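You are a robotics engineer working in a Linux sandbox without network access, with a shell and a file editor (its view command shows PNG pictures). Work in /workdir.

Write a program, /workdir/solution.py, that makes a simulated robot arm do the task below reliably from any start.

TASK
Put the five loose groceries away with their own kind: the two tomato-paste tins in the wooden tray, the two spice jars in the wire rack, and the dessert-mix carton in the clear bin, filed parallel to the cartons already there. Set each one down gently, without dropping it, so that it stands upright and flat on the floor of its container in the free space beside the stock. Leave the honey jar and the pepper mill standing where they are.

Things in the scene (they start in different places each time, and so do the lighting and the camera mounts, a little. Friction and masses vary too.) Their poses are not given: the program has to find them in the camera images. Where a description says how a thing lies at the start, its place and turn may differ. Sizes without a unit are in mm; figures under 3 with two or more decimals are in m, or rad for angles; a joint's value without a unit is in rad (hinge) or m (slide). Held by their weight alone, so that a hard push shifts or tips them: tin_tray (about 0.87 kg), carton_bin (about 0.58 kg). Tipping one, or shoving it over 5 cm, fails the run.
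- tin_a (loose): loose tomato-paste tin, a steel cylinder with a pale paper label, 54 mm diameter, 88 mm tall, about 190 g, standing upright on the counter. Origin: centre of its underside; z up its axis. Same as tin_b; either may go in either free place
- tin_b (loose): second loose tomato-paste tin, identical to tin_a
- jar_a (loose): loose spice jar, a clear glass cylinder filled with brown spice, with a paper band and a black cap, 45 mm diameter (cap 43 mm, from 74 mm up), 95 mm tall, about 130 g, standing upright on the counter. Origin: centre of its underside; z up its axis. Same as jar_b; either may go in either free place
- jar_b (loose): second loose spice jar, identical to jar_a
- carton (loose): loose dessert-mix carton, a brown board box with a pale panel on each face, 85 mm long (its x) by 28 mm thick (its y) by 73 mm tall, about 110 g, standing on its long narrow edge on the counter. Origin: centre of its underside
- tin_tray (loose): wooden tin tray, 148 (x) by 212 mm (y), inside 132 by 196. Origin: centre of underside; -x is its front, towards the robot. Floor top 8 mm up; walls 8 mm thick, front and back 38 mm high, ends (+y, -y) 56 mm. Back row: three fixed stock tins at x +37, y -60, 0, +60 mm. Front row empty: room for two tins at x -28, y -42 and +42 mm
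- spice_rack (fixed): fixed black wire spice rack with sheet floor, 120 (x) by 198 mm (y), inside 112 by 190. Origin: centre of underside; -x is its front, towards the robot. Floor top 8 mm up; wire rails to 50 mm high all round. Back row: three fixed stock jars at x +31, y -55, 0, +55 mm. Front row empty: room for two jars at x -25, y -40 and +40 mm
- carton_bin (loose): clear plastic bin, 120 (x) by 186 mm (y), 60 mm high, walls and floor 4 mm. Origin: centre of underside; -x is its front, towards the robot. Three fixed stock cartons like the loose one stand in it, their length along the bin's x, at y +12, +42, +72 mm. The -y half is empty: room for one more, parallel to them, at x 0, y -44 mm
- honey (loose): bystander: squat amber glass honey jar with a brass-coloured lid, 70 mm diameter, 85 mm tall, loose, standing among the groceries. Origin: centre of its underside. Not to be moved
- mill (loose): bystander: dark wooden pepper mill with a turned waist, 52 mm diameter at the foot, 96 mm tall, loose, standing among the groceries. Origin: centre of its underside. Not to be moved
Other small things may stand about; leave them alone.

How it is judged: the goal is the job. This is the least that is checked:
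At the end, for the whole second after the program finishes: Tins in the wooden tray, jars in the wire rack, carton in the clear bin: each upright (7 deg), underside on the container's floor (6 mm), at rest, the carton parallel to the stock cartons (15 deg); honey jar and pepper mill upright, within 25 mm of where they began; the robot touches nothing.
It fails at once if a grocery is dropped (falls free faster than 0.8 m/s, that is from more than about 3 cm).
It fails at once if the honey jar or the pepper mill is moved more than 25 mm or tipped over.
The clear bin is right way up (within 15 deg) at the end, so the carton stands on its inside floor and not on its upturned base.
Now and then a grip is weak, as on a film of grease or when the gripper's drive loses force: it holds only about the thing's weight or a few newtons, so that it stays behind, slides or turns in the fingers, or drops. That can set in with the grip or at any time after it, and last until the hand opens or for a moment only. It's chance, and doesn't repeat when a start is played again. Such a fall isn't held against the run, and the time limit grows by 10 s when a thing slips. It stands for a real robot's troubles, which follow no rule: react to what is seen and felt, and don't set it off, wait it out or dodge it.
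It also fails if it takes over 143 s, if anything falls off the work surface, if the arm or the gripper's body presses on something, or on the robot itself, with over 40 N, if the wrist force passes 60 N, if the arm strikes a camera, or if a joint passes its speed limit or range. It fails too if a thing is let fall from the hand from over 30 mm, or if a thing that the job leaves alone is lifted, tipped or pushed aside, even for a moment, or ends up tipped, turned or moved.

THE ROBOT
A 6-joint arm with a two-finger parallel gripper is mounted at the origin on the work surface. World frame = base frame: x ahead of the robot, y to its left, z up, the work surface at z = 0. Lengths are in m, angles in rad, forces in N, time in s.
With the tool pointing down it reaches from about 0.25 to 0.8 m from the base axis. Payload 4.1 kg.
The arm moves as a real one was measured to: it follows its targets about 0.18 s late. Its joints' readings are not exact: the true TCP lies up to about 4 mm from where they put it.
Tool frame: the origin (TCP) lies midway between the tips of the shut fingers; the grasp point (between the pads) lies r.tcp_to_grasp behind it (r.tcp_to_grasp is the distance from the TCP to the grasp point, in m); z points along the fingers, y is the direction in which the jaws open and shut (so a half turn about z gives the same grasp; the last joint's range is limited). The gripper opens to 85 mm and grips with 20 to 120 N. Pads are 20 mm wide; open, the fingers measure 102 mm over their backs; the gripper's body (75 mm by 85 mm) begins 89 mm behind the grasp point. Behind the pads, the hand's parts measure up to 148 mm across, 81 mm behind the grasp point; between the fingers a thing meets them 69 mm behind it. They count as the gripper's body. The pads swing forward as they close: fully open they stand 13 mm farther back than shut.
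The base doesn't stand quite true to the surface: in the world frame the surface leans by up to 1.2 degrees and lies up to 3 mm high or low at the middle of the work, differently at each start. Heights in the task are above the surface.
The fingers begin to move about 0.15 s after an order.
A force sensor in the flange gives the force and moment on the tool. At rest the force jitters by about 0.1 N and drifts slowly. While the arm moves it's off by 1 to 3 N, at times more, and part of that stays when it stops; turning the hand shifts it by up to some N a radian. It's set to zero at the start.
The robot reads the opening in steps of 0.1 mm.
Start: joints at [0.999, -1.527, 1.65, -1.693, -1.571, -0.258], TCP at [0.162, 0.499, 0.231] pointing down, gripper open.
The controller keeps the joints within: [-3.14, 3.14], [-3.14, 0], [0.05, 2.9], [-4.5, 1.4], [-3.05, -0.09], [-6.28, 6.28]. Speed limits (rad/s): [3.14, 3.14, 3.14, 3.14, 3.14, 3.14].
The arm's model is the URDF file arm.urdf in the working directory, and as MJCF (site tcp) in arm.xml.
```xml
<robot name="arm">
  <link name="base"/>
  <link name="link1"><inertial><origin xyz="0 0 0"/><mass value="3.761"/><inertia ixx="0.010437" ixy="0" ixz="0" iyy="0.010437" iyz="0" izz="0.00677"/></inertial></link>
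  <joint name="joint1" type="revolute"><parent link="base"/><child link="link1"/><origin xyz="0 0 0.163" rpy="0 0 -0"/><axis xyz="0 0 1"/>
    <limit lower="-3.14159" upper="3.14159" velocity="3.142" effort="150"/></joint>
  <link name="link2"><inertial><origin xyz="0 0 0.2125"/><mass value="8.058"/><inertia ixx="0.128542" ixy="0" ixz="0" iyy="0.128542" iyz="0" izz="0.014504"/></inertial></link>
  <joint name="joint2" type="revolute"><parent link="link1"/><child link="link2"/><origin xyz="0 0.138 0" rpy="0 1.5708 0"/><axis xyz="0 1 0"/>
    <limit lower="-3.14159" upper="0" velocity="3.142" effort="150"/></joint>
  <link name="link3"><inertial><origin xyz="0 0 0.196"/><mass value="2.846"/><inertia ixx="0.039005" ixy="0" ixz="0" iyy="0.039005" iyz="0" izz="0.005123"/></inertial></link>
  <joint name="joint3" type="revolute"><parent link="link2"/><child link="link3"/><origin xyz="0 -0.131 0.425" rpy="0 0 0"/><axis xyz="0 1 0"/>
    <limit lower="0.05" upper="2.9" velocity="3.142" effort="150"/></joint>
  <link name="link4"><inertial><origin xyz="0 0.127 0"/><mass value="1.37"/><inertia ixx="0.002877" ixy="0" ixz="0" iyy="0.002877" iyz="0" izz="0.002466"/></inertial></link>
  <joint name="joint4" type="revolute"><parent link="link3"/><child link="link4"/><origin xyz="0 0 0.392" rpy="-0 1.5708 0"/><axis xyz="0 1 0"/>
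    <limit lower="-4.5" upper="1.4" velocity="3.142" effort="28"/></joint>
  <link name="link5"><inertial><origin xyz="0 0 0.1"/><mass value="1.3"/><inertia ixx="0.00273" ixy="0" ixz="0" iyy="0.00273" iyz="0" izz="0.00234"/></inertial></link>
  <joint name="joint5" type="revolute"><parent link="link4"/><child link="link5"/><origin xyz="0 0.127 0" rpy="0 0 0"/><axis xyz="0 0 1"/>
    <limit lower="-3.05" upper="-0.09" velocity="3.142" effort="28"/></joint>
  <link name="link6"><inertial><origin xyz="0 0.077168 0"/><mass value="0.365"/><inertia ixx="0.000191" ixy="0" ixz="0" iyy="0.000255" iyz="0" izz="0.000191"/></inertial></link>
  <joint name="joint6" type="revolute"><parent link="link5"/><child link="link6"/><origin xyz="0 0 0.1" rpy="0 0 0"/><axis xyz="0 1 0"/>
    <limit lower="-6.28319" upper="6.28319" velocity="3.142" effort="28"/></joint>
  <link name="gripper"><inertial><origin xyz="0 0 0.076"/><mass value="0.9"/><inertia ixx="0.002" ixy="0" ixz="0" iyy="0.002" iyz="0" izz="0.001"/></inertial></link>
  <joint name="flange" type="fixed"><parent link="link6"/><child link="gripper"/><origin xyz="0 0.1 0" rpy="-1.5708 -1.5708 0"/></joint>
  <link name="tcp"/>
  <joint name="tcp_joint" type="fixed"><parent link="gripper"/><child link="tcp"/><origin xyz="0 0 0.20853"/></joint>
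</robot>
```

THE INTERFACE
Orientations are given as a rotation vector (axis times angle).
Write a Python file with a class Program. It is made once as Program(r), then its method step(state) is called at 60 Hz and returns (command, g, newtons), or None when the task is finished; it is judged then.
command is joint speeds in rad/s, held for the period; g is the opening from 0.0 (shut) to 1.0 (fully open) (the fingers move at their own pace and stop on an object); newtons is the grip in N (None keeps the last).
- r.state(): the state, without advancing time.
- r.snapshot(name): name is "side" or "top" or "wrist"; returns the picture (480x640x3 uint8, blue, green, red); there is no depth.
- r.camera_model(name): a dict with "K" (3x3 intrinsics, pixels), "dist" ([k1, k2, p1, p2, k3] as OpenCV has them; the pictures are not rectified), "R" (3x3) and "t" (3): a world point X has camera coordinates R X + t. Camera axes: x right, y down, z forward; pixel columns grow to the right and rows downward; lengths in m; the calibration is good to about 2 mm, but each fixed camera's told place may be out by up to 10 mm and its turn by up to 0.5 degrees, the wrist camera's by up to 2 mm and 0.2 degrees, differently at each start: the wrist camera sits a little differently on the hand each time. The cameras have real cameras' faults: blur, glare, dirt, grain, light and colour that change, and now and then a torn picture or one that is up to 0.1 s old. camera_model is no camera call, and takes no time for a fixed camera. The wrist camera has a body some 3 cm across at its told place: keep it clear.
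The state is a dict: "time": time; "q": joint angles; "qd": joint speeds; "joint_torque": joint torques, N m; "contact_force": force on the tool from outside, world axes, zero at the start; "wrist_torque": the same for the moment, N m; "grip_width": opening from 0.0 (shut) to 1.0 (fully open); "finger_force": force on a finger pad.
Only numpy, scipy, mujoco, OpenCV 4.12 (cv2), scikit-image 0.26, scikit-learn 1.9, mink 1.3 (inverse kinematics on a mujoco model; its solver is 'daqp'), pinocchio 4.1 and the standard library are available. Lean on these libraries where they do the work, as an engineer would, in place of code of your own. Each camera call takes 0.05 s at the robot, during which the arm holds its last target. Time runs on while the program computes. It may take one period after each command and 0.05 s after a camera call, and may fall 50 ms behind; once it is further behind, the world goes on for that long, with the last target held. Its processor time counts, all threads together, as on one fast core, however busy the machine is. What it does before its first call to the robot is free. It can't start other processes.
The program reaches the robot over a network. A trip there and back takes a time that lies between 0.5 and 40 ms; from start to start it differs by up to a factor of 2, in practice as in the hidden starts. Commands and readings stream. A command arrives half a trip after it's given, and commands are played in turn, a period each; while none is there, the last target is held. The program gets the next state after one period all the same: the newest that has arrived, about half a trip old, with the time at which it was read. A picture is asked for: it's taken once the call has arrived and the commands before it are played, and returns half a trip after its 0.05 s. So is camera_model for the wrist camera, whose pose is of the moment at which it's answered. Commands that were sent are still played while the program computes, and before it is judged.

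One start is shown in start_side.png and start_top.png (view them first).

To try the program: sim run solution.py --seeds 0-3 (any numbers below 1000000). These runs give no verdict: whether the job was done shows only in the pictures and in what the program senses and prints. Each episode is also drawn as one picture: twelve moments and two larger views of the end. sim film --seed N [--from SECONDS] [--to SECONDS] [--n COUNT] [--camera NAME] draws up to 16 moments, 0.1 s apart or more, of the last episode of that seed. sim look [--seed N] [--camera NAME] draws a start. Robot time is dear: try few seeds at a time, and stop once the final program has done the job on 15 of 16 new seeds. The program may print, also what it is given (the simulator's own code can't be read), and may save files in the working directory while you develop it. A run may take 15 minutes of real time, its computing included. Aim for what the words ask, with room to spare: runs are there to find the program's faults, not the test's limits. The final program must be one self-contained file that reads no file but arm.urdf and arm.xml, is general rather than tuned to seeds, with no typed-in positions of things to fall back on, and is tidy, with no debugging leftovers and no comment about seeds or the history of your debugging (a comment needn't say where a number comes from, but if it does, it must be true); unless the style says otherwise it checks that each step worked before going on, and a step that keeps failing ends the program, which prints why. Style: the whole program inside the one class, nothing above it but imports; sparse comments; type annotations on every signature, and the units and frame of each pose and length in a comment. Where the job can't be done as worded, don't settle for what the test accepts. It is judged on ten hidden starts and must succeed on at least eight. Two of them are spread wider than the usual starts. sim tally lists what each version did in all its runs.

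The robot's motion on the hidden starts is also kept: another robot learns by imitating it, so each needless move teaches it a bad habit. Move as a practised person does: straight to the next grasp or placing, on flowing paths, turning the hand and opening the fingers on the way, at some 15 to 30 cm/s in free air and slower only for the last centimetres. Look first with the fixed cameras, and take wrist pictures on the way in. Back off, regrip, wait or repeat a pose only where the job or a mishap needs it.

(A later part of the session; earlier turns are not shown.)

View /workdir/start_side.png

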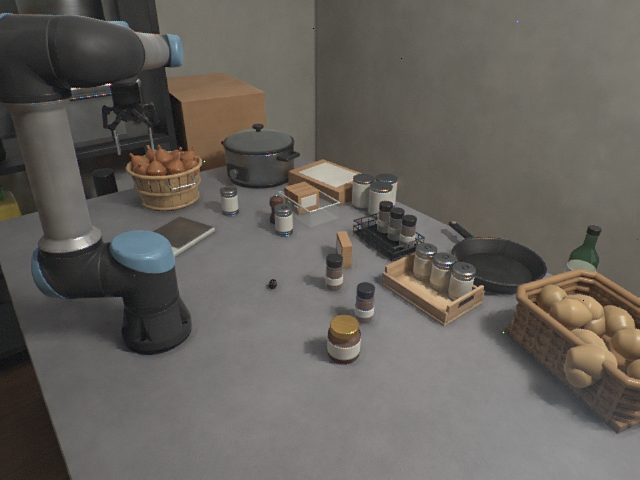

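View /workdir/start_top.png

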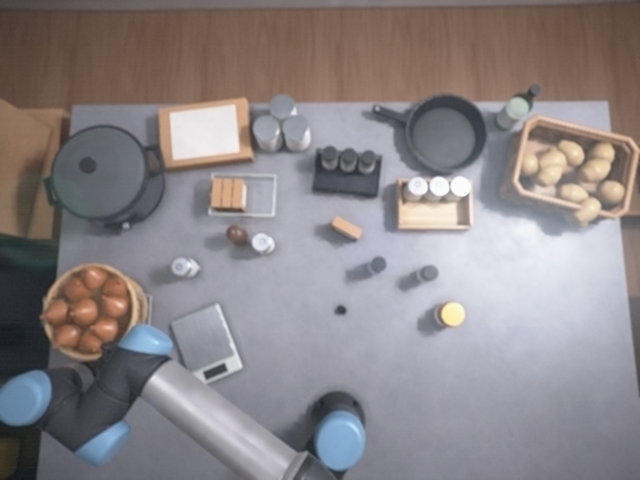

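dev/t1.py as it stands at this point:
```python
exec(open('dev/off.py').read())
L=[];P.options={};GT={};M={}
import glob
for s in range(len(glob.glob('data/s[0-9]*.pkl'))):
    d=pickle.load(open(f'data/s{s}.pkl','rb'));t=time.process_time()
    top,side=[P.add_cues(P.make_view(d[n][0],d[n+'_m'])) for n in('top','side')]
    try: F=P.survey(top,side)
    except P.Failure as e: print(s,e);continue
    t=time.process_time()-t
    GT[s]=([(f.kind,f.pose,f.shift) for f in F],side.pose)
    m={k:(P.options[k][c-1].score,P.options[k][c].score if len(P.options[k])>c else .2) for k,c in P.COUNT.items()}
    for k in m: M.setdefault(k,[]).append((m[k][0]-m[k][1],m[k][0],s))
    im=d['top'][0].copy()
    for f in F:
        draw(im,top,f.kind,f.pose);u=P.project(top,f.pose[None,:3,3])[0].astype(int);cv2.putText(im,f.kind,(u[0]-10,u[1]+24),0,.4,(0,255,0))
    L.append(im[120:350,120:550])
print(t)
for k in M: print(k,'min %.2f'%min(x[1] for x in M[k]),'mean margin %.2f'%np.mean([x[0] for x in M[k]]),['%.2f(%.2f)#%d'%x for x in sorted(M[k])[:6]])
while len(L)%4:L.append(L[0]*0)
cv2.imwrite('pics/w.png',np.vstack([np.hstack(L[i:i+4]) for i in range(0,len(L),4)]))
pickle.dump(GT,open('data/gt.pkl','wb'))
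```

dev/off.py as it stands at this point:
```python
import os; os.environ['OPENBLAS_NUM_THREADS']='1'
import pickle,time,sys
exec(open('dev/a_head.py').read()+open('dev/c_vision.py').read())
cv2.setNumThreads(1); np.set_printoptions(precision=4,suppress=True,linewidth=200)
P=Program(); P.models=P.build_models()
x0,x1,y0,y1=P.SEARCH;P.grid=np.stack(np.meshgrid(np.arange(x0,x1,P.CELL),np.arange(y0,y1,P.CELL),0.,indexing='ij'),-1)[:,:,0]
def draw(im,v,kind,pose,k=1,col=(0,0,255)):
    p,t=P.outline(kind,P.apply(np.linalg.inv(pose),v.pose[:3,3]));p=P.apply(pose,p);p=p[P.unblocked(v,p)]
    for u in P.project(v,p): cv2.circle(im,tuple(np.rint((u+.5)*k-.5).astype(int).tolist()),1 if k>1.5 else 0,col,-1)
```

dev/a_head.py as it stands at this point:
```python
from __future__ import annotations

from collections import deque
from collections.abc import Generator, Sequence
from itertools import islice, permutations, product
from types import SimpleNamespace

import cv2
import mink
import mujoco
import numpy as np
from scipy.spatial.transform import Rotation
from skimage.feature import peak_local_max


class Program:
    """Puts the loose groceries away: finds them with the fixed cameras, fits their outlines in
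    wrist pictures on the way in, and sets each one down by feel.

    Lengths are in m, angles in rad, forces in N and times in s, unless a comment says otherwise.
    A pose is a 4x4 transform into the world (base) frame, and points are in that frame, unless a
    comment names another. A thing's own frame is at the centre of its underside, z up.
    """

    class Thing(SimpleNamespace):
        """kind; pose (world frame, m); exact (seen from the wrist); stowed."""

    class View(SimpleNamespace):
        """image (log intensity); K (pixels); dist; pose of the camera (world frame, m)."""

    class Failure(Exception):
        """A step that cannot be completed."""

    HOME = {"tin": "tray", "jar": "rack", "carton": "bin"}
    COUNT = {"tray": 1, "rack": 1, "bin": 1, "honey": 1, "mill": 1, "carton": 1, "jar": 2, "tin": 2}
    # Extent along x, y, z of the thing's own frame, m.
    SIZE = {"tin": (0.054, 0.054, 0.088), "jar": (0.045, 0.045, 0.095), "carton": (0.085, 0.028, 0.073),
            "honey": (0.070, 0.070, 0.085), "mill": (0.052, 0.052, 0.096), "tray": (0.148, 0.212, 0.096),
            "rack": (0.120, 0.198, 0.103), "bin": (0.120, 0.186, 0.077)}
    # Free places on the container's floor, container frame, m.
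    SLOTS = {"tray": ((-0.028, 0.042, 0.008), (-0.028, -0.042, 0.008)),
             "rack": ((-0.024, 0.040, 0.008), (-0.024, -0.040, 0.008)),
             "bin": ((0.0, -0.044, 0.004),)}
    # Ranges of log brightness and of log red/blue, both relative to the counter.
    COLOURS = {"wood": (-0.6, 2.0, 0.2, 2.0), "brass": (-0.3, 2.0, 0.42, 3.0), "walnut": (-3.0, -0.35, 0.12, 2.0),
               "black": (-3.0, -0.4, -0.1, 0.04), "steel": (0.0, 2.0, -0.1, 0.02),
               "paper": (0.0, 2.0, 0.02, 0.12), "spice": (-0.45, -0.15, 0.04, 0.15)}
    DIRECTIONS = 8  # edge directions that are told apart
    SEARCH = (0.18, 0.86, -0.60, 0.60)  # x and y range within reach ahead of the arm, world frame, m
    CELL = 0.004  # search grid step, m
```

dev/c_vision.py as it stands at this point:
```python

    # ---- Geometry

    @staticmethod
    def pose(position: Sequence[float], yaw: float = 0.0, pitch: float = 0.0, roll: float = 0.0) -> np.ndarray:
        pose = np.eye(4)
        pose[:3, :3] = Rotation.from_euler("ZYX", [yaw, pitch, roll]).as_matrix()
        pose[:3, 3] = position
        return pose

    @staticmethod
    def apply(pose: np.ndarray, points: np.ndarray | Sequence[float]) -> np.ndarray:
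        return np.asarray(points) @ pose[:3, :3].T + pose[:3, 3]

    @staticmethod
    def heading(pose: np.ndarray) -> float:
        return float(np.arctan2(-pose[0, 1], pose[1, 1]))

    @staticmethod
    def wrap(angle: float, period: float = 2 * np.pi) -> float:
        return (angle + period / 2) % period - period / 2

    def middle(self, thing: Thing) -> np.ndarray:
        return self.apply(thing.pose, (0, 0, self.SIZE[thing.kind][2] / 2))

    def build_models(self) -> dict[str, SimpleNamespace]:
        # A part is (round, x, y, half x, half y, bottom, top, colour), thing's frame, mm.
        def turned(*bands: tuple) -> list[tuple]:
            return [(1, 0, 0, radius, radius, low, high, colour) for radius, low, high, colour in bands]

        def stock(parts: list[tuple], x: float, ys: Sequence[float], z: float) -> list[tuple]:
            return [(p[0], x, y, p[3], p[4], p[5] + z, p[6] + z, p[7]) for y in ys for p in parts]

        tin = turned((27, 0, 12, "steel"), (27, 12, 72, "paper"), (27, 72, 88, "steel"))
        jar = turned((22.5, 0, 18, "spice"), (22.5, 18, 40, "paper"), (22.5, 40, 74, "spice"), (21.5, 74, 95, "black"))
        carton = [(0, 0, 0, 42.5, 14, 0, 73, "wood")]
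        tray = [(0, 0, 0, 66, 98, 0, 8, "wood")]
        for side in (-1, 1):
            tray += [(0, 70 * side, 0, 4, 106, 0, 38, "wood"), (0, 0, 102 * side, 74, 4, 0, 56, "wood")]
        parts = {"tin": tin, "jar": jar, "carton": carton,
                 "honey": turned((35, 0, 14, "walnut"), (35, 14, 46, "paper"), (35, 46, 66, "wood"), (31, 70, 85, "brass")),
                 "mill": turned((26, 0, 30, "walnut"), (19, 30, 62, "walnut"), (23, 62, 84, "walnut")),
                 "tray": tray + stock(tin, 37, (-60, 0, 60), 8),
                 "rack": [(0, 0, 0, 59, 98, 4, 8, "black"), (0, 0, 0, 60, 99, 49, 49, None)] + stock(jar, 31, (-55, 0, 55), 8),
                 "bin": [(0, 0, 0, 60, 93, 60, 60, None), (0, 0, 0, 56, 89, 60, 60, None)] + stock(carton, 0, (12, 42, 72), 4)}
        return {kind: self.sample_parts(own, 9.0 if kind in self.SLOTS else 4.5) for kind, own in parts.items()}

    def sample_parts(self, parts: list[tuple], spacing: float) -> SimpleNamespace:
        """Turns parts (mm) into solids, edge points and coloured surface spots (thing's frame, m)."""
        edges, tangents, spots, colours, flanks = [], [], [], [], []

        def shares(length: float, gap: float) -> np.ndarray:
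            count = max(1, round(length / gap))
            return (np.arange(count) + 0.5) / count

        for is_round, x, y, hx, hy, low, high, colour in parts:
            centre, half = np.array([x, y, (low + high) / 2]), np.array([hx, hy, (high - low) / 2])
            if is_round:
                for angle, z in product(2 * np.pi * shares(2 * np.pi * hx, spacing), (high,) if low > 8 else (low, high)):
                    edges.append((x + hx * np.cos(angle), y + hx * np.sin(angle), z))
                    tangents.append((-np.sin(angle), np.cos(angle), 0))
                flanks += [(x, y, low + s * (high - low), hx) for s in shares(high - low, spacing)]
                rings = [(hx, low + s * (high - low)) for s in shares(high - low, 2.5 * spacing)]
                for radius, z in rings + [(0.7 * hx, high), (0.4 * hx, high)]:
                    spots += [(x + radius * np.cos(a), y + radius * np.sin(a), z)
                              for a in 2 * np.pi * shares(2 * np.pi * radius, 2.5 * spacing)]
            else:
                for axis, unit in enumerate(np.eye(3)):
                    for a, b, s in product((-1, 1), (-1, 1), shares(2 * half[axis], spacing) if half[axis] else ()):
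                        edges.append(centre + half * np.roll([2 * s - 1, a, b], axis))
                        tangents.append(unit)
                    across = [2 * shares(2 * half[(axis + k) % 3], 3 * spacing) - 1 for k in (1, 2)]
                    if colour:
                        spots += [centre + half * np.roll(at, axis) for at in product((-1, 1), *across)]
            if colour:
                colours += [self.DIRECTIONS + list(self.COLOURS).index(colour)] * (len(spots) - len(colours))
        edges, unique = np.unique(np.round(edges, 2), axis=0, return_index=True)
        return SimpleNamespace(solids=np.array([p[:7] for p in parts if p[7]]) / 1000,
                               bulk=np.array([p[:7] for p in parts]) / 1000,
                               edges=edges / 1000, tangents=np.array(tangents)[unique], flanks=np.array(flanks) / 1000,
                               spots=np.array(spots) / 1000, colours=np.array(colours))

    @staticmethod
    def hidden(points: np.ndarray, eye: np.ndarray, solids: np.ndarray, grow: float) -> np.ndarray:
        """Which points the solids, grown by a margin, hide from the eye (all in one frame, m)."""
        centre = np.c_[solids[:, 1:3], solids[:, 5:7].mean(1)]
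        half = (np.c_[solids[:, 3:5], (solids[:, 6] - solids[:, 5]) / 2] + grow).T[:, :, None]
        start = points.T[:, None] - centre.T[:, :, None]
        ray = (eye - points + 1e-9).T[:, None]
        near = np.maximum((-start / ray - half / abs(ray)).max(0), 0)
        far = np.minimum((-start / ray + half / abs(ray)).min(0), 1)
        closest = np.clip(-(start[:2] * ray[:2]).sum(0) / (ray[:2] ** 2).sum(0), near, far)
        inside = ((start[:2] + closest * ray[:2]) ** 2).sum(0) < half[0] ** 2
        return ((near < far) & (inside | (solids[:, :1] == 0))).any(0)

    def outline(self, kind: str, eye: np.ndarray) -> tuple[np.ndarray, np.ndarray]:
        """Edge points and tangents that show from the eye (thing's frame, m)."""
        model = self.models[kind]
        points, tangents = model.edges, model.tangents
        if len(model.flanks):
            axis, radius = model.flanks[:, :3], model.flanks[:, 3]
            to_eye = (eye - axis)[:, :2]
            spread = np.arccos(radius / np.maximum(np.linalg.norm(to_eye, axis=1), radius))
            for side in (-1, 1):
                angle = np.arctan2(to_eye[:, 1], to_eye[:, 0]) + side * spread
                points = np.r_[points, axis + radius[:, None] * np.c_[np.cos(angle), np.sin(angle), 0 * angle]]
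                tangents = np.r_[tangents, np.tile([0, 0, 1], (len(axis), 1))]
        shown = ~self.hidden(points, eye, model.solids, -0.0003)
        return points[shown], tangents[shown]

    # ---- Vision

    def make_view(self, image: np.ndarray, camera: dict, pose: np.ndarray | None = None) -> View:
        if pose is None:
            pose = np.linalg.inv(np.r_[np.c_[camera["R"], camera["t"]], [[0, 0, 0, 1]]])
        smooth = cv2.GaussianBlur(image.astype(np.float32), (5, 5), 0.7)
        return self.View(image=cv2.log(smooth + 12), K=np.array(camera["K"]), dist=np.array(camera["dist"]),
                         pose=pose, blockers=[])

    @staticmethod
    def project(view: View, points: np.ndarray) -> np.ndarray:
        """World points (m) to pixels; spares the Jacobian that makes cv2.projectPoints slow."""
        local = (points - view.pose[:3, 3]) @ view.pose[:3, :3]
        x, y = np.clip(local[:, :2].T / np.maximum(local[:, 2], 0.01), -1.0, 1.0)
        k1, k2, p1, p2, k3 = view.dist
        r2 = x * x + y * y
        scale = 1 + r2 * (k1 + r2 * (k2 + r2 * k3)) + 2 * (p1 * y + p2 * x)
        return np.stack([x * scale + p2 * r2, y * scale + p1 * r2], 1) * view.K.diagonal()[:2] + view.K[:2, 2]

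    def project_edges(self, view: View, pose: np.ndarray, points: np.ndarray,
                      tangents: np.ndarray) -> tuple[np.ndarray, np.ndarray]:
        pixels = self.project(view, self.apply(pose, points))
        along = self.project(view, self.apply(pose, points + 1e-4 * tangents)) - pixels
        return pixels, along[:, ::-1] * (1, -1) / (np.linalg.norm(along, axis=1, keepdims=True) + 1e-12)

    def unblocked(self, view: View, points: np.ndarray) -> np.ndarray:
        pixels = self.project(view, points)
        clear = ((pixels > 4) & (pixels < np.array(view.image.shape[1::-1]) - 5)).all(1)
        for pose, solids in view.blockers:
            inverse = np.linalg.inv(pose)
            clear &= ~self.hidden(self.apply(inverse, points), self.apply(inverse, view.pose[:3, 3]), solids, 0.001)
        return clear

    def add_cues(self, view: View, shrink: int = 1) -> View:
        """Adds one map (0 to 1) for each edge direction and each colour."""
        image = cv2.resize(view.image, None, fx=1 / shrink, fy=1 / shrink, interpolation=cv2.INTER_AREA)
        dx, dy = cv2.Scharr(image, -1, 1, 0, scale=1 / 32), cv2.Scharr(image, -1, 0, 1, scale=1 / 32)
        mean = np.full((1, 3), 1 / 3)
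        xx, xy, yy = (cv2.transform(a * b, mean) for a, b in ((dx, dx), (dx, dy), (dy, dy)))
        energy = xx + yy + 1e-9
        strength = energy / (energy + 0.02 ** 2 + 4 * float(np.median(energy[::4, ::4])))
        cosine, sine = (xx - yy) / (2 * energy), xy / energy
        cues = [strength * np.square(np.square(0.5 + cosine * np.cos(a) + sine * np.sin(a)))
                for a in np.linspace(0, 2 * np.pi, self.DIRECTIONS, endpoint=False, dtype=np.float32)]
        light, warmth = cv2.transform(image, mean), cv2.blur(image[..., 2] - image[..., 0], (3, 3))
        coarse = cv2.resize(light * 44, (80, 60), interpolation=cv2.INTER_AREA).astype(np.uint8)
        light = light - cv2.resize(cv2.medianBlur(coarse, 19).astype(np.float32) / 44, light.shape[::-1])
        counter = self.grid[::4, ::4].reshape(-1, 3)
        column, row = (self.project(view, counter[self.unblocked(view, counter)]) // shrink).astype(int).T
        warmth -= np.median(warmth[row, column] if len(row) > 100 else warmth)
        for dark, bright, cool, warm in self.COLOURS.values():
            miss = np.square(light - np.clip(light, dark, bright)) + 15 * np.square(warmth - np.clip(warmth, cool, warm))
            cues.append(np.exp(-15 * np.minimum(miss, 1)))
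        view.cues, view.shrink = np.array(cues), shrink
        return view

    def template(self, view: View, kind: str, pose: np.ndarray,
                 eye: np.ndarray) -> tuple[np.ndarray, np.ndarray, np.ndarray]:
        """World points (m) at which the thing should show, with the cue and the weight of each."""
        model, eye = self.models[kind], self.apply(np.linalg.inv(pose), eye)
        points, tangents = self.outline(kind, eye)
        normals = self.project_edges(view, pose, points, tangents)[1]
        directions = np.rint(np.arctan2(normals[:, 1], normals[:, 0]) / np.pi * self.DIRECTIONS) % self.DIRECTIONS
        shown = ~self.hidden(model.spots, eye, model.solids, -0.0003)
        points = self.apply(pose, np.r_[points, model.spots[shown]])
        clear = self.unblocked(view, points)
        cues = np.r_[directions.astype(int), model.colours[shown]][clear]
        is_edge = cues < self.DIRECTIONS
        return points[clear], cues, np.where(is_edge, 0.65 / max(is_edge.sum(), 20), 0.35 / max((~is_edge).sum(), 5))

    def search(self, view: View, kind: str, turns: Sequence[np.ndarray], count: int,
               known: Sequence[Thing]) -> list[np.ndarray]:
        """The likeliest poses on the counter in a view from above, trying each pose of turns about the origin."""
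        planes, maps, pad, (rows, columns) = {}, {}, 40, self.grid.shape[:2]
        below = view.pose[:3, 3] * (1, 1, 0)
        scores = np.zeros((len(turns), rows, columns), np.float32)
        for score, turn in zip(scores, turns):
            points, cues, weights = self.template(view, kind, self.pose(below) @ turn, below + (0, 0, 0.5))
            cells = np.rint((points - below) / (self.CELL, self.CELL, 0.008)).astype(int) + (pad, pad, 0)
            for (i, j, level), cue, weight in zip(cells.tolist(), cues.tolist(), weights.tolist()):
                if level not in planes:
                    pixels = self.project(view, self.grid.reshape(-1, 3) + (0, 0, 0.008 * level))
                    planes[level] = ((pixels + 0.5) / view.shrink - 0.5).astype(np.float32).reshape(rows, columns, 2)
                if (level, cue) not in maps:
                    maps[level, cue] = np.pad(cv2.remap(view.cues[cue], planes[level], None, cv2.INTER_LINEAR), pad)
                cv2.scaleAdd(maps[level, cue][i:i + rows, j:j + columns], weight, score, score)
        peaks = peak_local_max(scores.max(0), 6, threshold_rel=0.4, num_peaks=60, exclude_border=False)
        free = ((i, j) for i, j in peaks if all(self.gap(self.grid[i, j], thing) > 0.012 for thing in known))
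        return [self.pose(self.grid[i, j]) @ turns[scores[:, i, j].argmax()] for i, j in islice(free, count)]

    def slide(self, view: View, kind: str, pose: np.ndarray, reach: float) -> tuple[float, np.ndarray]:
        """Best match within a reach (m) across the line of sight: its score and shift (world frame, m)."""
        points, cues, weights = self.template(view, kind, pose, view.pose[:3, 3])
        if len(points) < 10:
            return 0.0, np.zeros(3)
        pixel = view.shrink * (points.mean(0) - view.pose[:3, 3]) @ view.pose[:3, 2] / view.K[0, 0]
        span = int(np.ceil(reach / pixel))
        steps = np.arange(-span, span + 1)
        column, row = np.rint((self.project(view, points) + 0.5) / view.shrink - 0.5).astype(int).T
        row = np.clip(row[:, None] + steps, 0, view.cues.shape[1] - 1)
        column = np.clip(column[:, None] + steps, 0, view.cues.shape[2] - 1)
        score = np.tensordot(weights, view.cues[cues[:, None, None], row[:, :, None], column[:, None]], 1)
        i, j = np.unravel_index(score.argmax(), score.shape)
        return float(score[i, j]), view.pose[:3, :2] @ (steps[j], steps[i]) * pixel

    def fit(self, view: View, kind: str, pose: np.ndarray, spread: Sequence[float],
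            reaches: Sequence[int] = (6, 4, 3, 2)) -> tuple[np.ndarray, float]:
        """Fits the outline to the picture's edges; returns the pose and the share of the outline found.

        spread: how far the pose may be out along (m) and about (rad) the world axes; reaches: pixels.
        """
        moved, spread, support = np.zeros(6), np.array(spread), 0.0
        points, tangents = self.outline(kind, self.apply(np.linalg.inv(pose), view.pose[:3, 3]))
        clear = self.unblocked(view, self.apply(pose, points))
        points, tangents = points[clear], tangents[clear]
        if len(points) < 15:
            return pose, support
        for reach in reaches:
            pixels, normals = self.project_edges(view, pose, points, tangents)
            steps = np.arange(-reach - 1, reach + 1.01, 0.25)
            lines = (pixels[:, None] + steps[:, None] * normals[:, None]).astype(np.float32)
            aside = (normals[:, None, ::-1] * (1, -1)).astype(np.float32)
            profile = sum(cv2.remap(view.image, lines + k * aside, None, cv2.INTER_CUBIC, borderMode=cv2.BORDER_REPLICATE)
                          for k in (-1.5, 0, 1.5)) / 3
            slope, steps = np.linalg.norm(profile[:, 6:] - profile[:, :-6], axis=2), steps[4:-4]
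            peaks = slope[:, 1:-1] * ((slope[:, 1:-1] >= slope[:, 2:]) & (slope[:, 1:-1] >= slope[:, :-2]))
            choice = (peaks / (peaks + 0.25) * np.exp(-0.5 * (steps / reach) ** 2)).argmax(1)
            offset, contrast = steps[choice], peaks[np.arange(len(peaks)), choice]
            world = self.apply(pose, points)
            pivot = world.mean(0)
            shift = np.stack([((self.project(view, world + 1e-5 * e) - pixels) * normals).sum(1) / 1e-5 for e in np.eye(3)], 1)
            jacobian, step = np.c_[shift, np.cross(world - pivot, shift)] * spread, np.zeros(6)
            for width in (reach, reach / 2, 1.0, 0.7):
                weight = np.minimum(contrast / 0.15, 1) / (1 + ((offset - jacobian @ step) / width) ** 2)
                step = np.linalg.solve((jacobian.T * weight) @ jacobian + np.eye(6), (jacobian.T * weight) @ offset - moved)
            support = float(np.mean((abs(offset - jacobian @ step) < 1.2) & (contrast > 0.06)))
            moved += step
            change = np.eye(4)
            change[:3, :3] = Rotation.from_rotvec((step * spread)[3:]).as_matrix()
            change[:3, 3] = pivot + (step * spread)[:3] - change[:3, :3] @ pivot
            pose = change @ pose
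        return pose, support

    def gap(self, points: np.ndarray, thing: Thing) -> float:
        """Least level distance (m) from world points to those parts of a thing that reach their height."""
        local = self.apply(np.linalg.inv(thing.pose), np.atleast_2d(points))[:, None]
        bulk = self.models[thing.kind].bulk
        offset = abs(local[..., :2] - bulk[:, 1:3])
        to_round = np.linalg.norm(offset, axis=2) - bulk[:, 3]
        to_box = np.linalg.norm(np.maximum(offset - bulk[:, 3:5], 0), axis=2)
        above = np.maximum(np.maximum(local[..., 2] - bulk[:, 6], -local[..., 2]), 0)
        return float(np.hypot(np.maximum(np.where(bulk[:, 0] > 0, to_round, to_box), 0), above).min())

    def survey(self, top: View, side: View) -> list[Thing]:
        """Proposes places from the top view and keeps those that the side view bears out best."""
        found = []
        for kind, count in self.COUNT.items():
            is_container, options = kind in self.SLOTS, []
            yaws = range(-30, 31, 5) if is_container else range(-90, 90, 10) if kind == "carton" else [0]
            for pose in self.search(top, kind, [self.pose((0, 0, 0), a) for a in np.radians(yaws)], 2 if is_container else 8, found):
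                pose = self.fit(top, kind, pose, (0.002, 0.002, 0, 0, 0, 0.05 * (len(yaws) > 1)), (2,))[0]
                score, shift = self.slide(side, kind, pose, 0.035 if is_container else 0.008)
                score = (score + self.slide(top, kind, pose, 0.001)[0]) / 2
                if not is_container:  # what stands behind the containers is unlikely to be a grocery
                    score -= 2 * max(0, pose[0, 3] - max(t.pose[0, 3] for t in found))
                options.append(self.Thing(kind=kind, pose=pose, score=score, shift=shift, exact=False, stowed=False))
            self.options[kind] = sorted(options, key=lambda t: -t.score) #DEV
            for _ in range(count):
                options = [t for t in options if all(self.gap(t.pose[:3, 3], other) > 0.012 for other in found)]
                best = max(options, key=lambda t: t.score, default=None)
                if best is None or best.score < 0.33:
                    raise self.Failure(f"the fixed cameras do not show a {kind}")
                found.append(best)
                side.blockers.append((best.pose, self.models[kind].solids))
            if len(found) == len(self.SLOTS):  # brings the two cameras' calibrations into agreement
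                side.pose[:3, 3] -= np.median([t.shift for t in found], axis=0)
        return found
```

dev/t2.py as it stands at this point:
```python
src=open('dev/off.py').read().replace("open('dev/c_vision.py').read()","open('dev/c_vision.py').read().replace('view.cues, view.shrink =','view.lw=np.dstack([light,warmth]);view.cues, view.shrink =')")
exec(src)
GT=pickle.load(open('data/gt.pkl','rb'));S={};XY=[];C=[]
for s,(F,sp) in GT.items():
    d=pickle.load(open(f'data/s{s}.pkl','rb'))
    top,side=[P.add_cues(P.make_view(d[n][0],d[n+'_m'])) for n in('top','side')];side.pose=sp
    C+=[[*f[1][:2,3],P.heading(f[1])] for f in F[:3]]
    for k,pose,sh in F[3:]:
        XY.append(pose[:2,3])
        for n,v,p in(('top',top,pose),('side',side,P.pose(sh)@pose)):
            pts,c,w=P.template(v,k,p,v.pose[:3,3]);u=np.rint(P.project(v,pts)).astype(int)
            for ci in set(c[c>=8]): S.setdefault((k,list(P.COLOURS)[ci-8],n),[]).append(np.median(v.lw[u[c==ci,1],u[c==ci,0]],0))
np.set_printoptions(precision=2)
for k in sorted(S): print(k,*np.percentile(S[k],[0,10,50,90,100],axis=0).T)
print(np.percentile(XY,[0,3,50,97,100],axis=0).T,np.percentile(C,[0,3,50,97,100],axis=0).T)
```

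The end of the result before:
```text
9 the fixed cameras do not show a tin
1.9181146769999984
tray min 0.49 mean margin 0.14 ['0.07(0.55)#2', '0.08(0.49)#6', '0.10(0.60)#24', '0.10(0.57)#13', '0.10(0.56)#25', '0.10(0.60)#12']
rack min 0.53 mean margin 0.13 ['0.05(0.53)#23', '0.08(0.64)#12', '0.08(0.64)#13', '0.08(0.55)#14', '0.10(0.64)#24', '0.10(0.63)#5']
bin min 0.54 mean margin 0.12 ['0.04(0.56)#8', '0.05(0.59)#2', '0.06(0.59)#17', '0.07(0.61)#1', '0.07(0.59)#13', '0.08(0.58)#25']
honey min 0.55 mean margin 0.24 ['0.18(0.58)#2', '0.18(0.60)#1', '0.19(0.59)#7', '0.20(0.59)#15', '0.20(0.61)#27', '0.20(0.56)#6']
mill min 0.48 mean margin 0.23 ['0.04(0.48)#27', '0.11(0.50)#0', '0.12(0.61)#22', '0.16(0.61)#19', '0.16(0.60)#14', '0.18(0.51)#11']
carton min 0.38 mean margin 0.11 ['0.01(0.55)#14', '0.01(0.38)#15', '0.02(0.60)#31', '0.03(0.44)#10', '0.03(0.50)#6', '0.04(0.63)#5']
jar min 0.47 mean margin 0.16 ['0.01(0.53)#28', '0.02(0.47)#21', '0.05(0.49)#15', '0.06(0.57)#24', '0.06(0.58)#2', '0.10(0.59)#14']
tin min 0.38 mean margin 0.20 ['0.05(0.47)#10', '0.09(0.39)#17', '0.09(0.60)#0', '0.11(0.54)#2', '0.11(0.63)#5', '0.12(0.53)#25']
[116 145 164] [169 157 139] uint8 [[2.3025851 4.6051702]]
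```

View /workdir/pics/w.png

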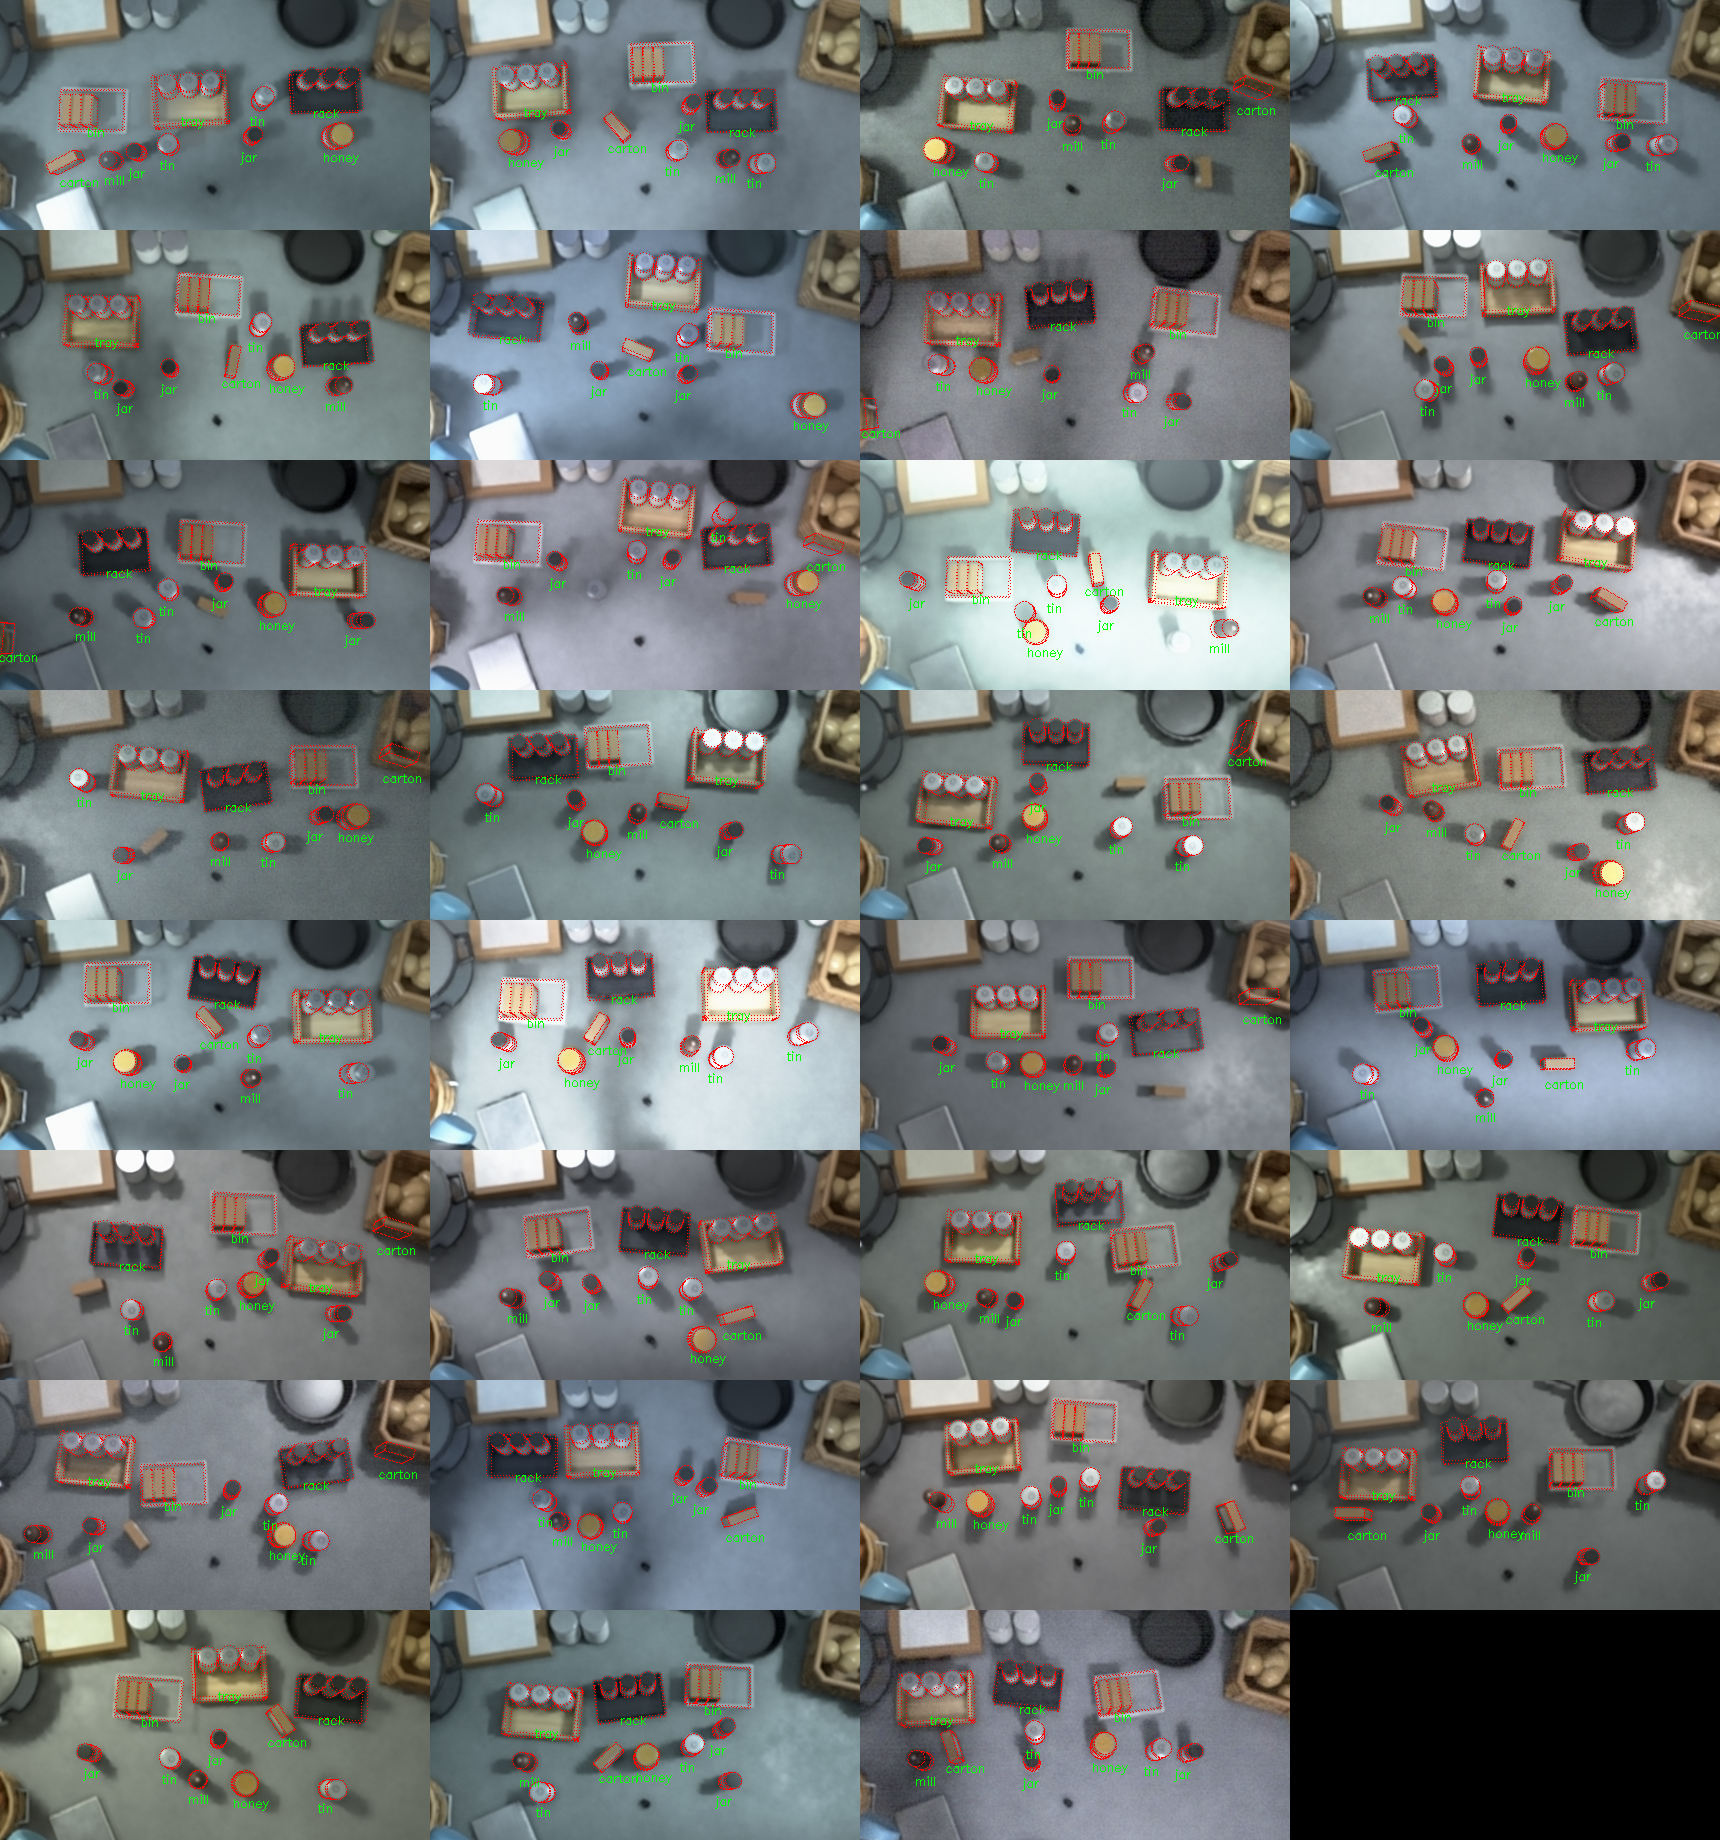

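```bash
cd /workdir; python3 - <<'E'
s=open('dev/a_head.py').read()
s=s.replace('"spice": (-0.45, -0.15, 0.04, 0.15)}','"spice": (-0.45, -0.15, 0.04, 0.15)}')
s=s.replace("    SEARCH =","    CLUTTER = DIRECTIONS + len(COLOURS)  # the cue for anything that is not bare counter\n    SEARCH =")
open('dev/a_head.py','w').write(s)
s=open('dev/c_vision.py').read()
s=s.replace('''        edges, unique = np''','''        if not is_container:
            is_round, _, _, hx, hy = parts[0][:5]
            for angle in 2 * np.pi * shares(20, 1):
                way = np.array([np.cos(angle), np.sin(angle), 0])
                spots.append(way * (hx + 20, hy + 20, 0) / (1 if is_round else abs(way).max()) + (0, 0, 40))
                colours.append(self.CLUTTER)
        edges, unique = np''')
s=s.replace("self.sample_parts(own, 9.0 if kind in self.SLOTS else 4.5)","self.sample_parts(own, kind in self.SLOTS)").replace("parts: list[tuple], spacing: float)","parts: list[tuple], is_container: bool)")
s=s.replace("flanks = [], [], [], [], []\n","flanks = [], [], [], [], []\n        spacing = 9.0 if is_container else 4.5\n")
s=s.replace("        view.cues, view.shrink =","        cues.append(np.clip(np.maximum(warmth / 0.1 - 0.7, -light / 0.25 - 1.6), 0, 1))\n        view.cues, view.shrink =")
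s=s.replace('''        points = self.apply(pose, np.r_[points, model.spots[shown]])''','''        if eye[2] < np.hypot(eye[0], eye[1]):  # the bare ring round a thing shows only from above
            shown &= model.colours != self.CLUTTER
        points = self.apply(pose, np.r_[points, model.spots[shown]])''')
s=s.replace('''        is_edge = cues < self.DIRECTIONS
        return points[clear], cues, np.where(is_edge, 0.65 / max(is_edge.sum(), 20), 0.35 / max((~is_edge).sum(), 5))
''','''        group = np.digitize(cues, (self.DIRECTIONS, self.CLUTTER))
        weights = (0.65, 0.35, -0.45) / np.maximum(np.bincount(group, minlength=3), (20, 5, 5))
        return points[clear], cues, weights[group]
''')
s=s.replace("2 if is_container else 8, found","2 if is_container else 8 * count ** 2, found").replace("threshold_rel=0.4, num_peaks=60","threshold_abs=0.15, num_peaks=100")
s=s.replace('''                pose = self.fit(top, kind, pose, (0.002, 0.002, 0, 0, 0, 0.05 * (len(yaws) > 1)), (2,))[0]\n''','').replace("self.slide(top, kind, pose, 0.001)","self.slide(top, kind, pose, self.CELL)")
s=s.replace('''                found.append(best)''','''                best.pose = self.fit(top, kind, best.pose, (0.002, 0.002, 0, 0, 0, 0.05 * (len(yaws) > 1)), (2, 2))[0]
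                found.append(best)''')
open('dev/c_vision.py','w').write(s)
E
python3 dev/t1.py; python3 dev/t2.py; python3 - <<'E'
exec(open('/workdir/dev/off.py').read())
d=pickle.load(open('data/s1.pkl','rb'));v=P.make_view(d['top'][0],d['top_m']);print(v.image[185,337],v.image[300,337])
d=pickle.load(open('data/s9.pkl','rb'));cv2.imwrite('pics/x.png',np.vstack([np.hstack(d['top']),np.hstack(d['side'])]))
E
```

View /workdir/pics/w.png

View /workdir/pics/x.png

```text
2.144066698000003
tray min 0.49 mean margin 0.14 ['0.06(0.55)#2', '0.08(0.58)#24', '0.09(0.49)#6', '0.09(0.56)#13', '0.10(0.59)#12', '0.10(0.56)#16']
rack min 0.52 mean margin 0.13 ['0.05(0.52)#23', '0.07(0.63)#12', '0.08(0.63)#13', '0.08(0.55)#14', '0.09(0.61)#5', '0.09(0.64)#24']
bin min 0.47 mean margin 0.11 ['0.01(0.47)#9', '0.03(0.56)#8', '0.07(0.60)#17', '0.07(0.60)#2', '0.07(0.57)#25', '0.07(0.53)#21']
honey min 0.50 mean margin 0.28 ['0.20(0.55)#11', '0.21(0.55)#8', '0.22(0.50)#9', '0.22(0.55)#3', '0.23(0.57)#25', '0.23(0.60)#23']
mill min 0.42 mean margin 0.23 ['0.09(0.42)#9', '0.09(0.49)#0', '0.10(0.44)#11', '0.13(0.55)#29', '0.17(0.61)#6', '0.19(0.63)#27']
carton min 0.49 mean margin 0.21 ['0.04(0.49)#9', '0.07(0.52)#7', '0.12(0.56)#14', '0.12(0.49)#2', '0.13(0.61)#18', '0.14(0.63)#12']
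jar min 0.47 mean margin 0.14 ['0.03(0.53)#28', '0.04(0.47)#21', '0.06(0.49)#15', '0.08(0.57)#10', '0.08(0.58)#2', '0.08(0.59)#22']
tin min 0.43 mean margin 0.14 ['0.03(0.43)#17', '0.06(0.50)#10', '0.08(0.57)#5', '0.08(0.55)#23', '0.08(0.52)#11', '0.08(0.51)#14']
[4.8526 5.0573 5.1708] [5.1901 5.1229 5.0118]
Traceback (most recent call last):
  File "/workdir/dev/t2.py", line 12, in <module>
    for ci in set(c[c>=8]): S.setdefault((k,list(P.COLOURS)[ci-8],n),[]).append(np.median(v.lw[u[c==ci,1],u[c==ci,0]],0))
                                            ~~~~~~~~~~~~~~~^^^^^^
IndexError: list index out of range
```

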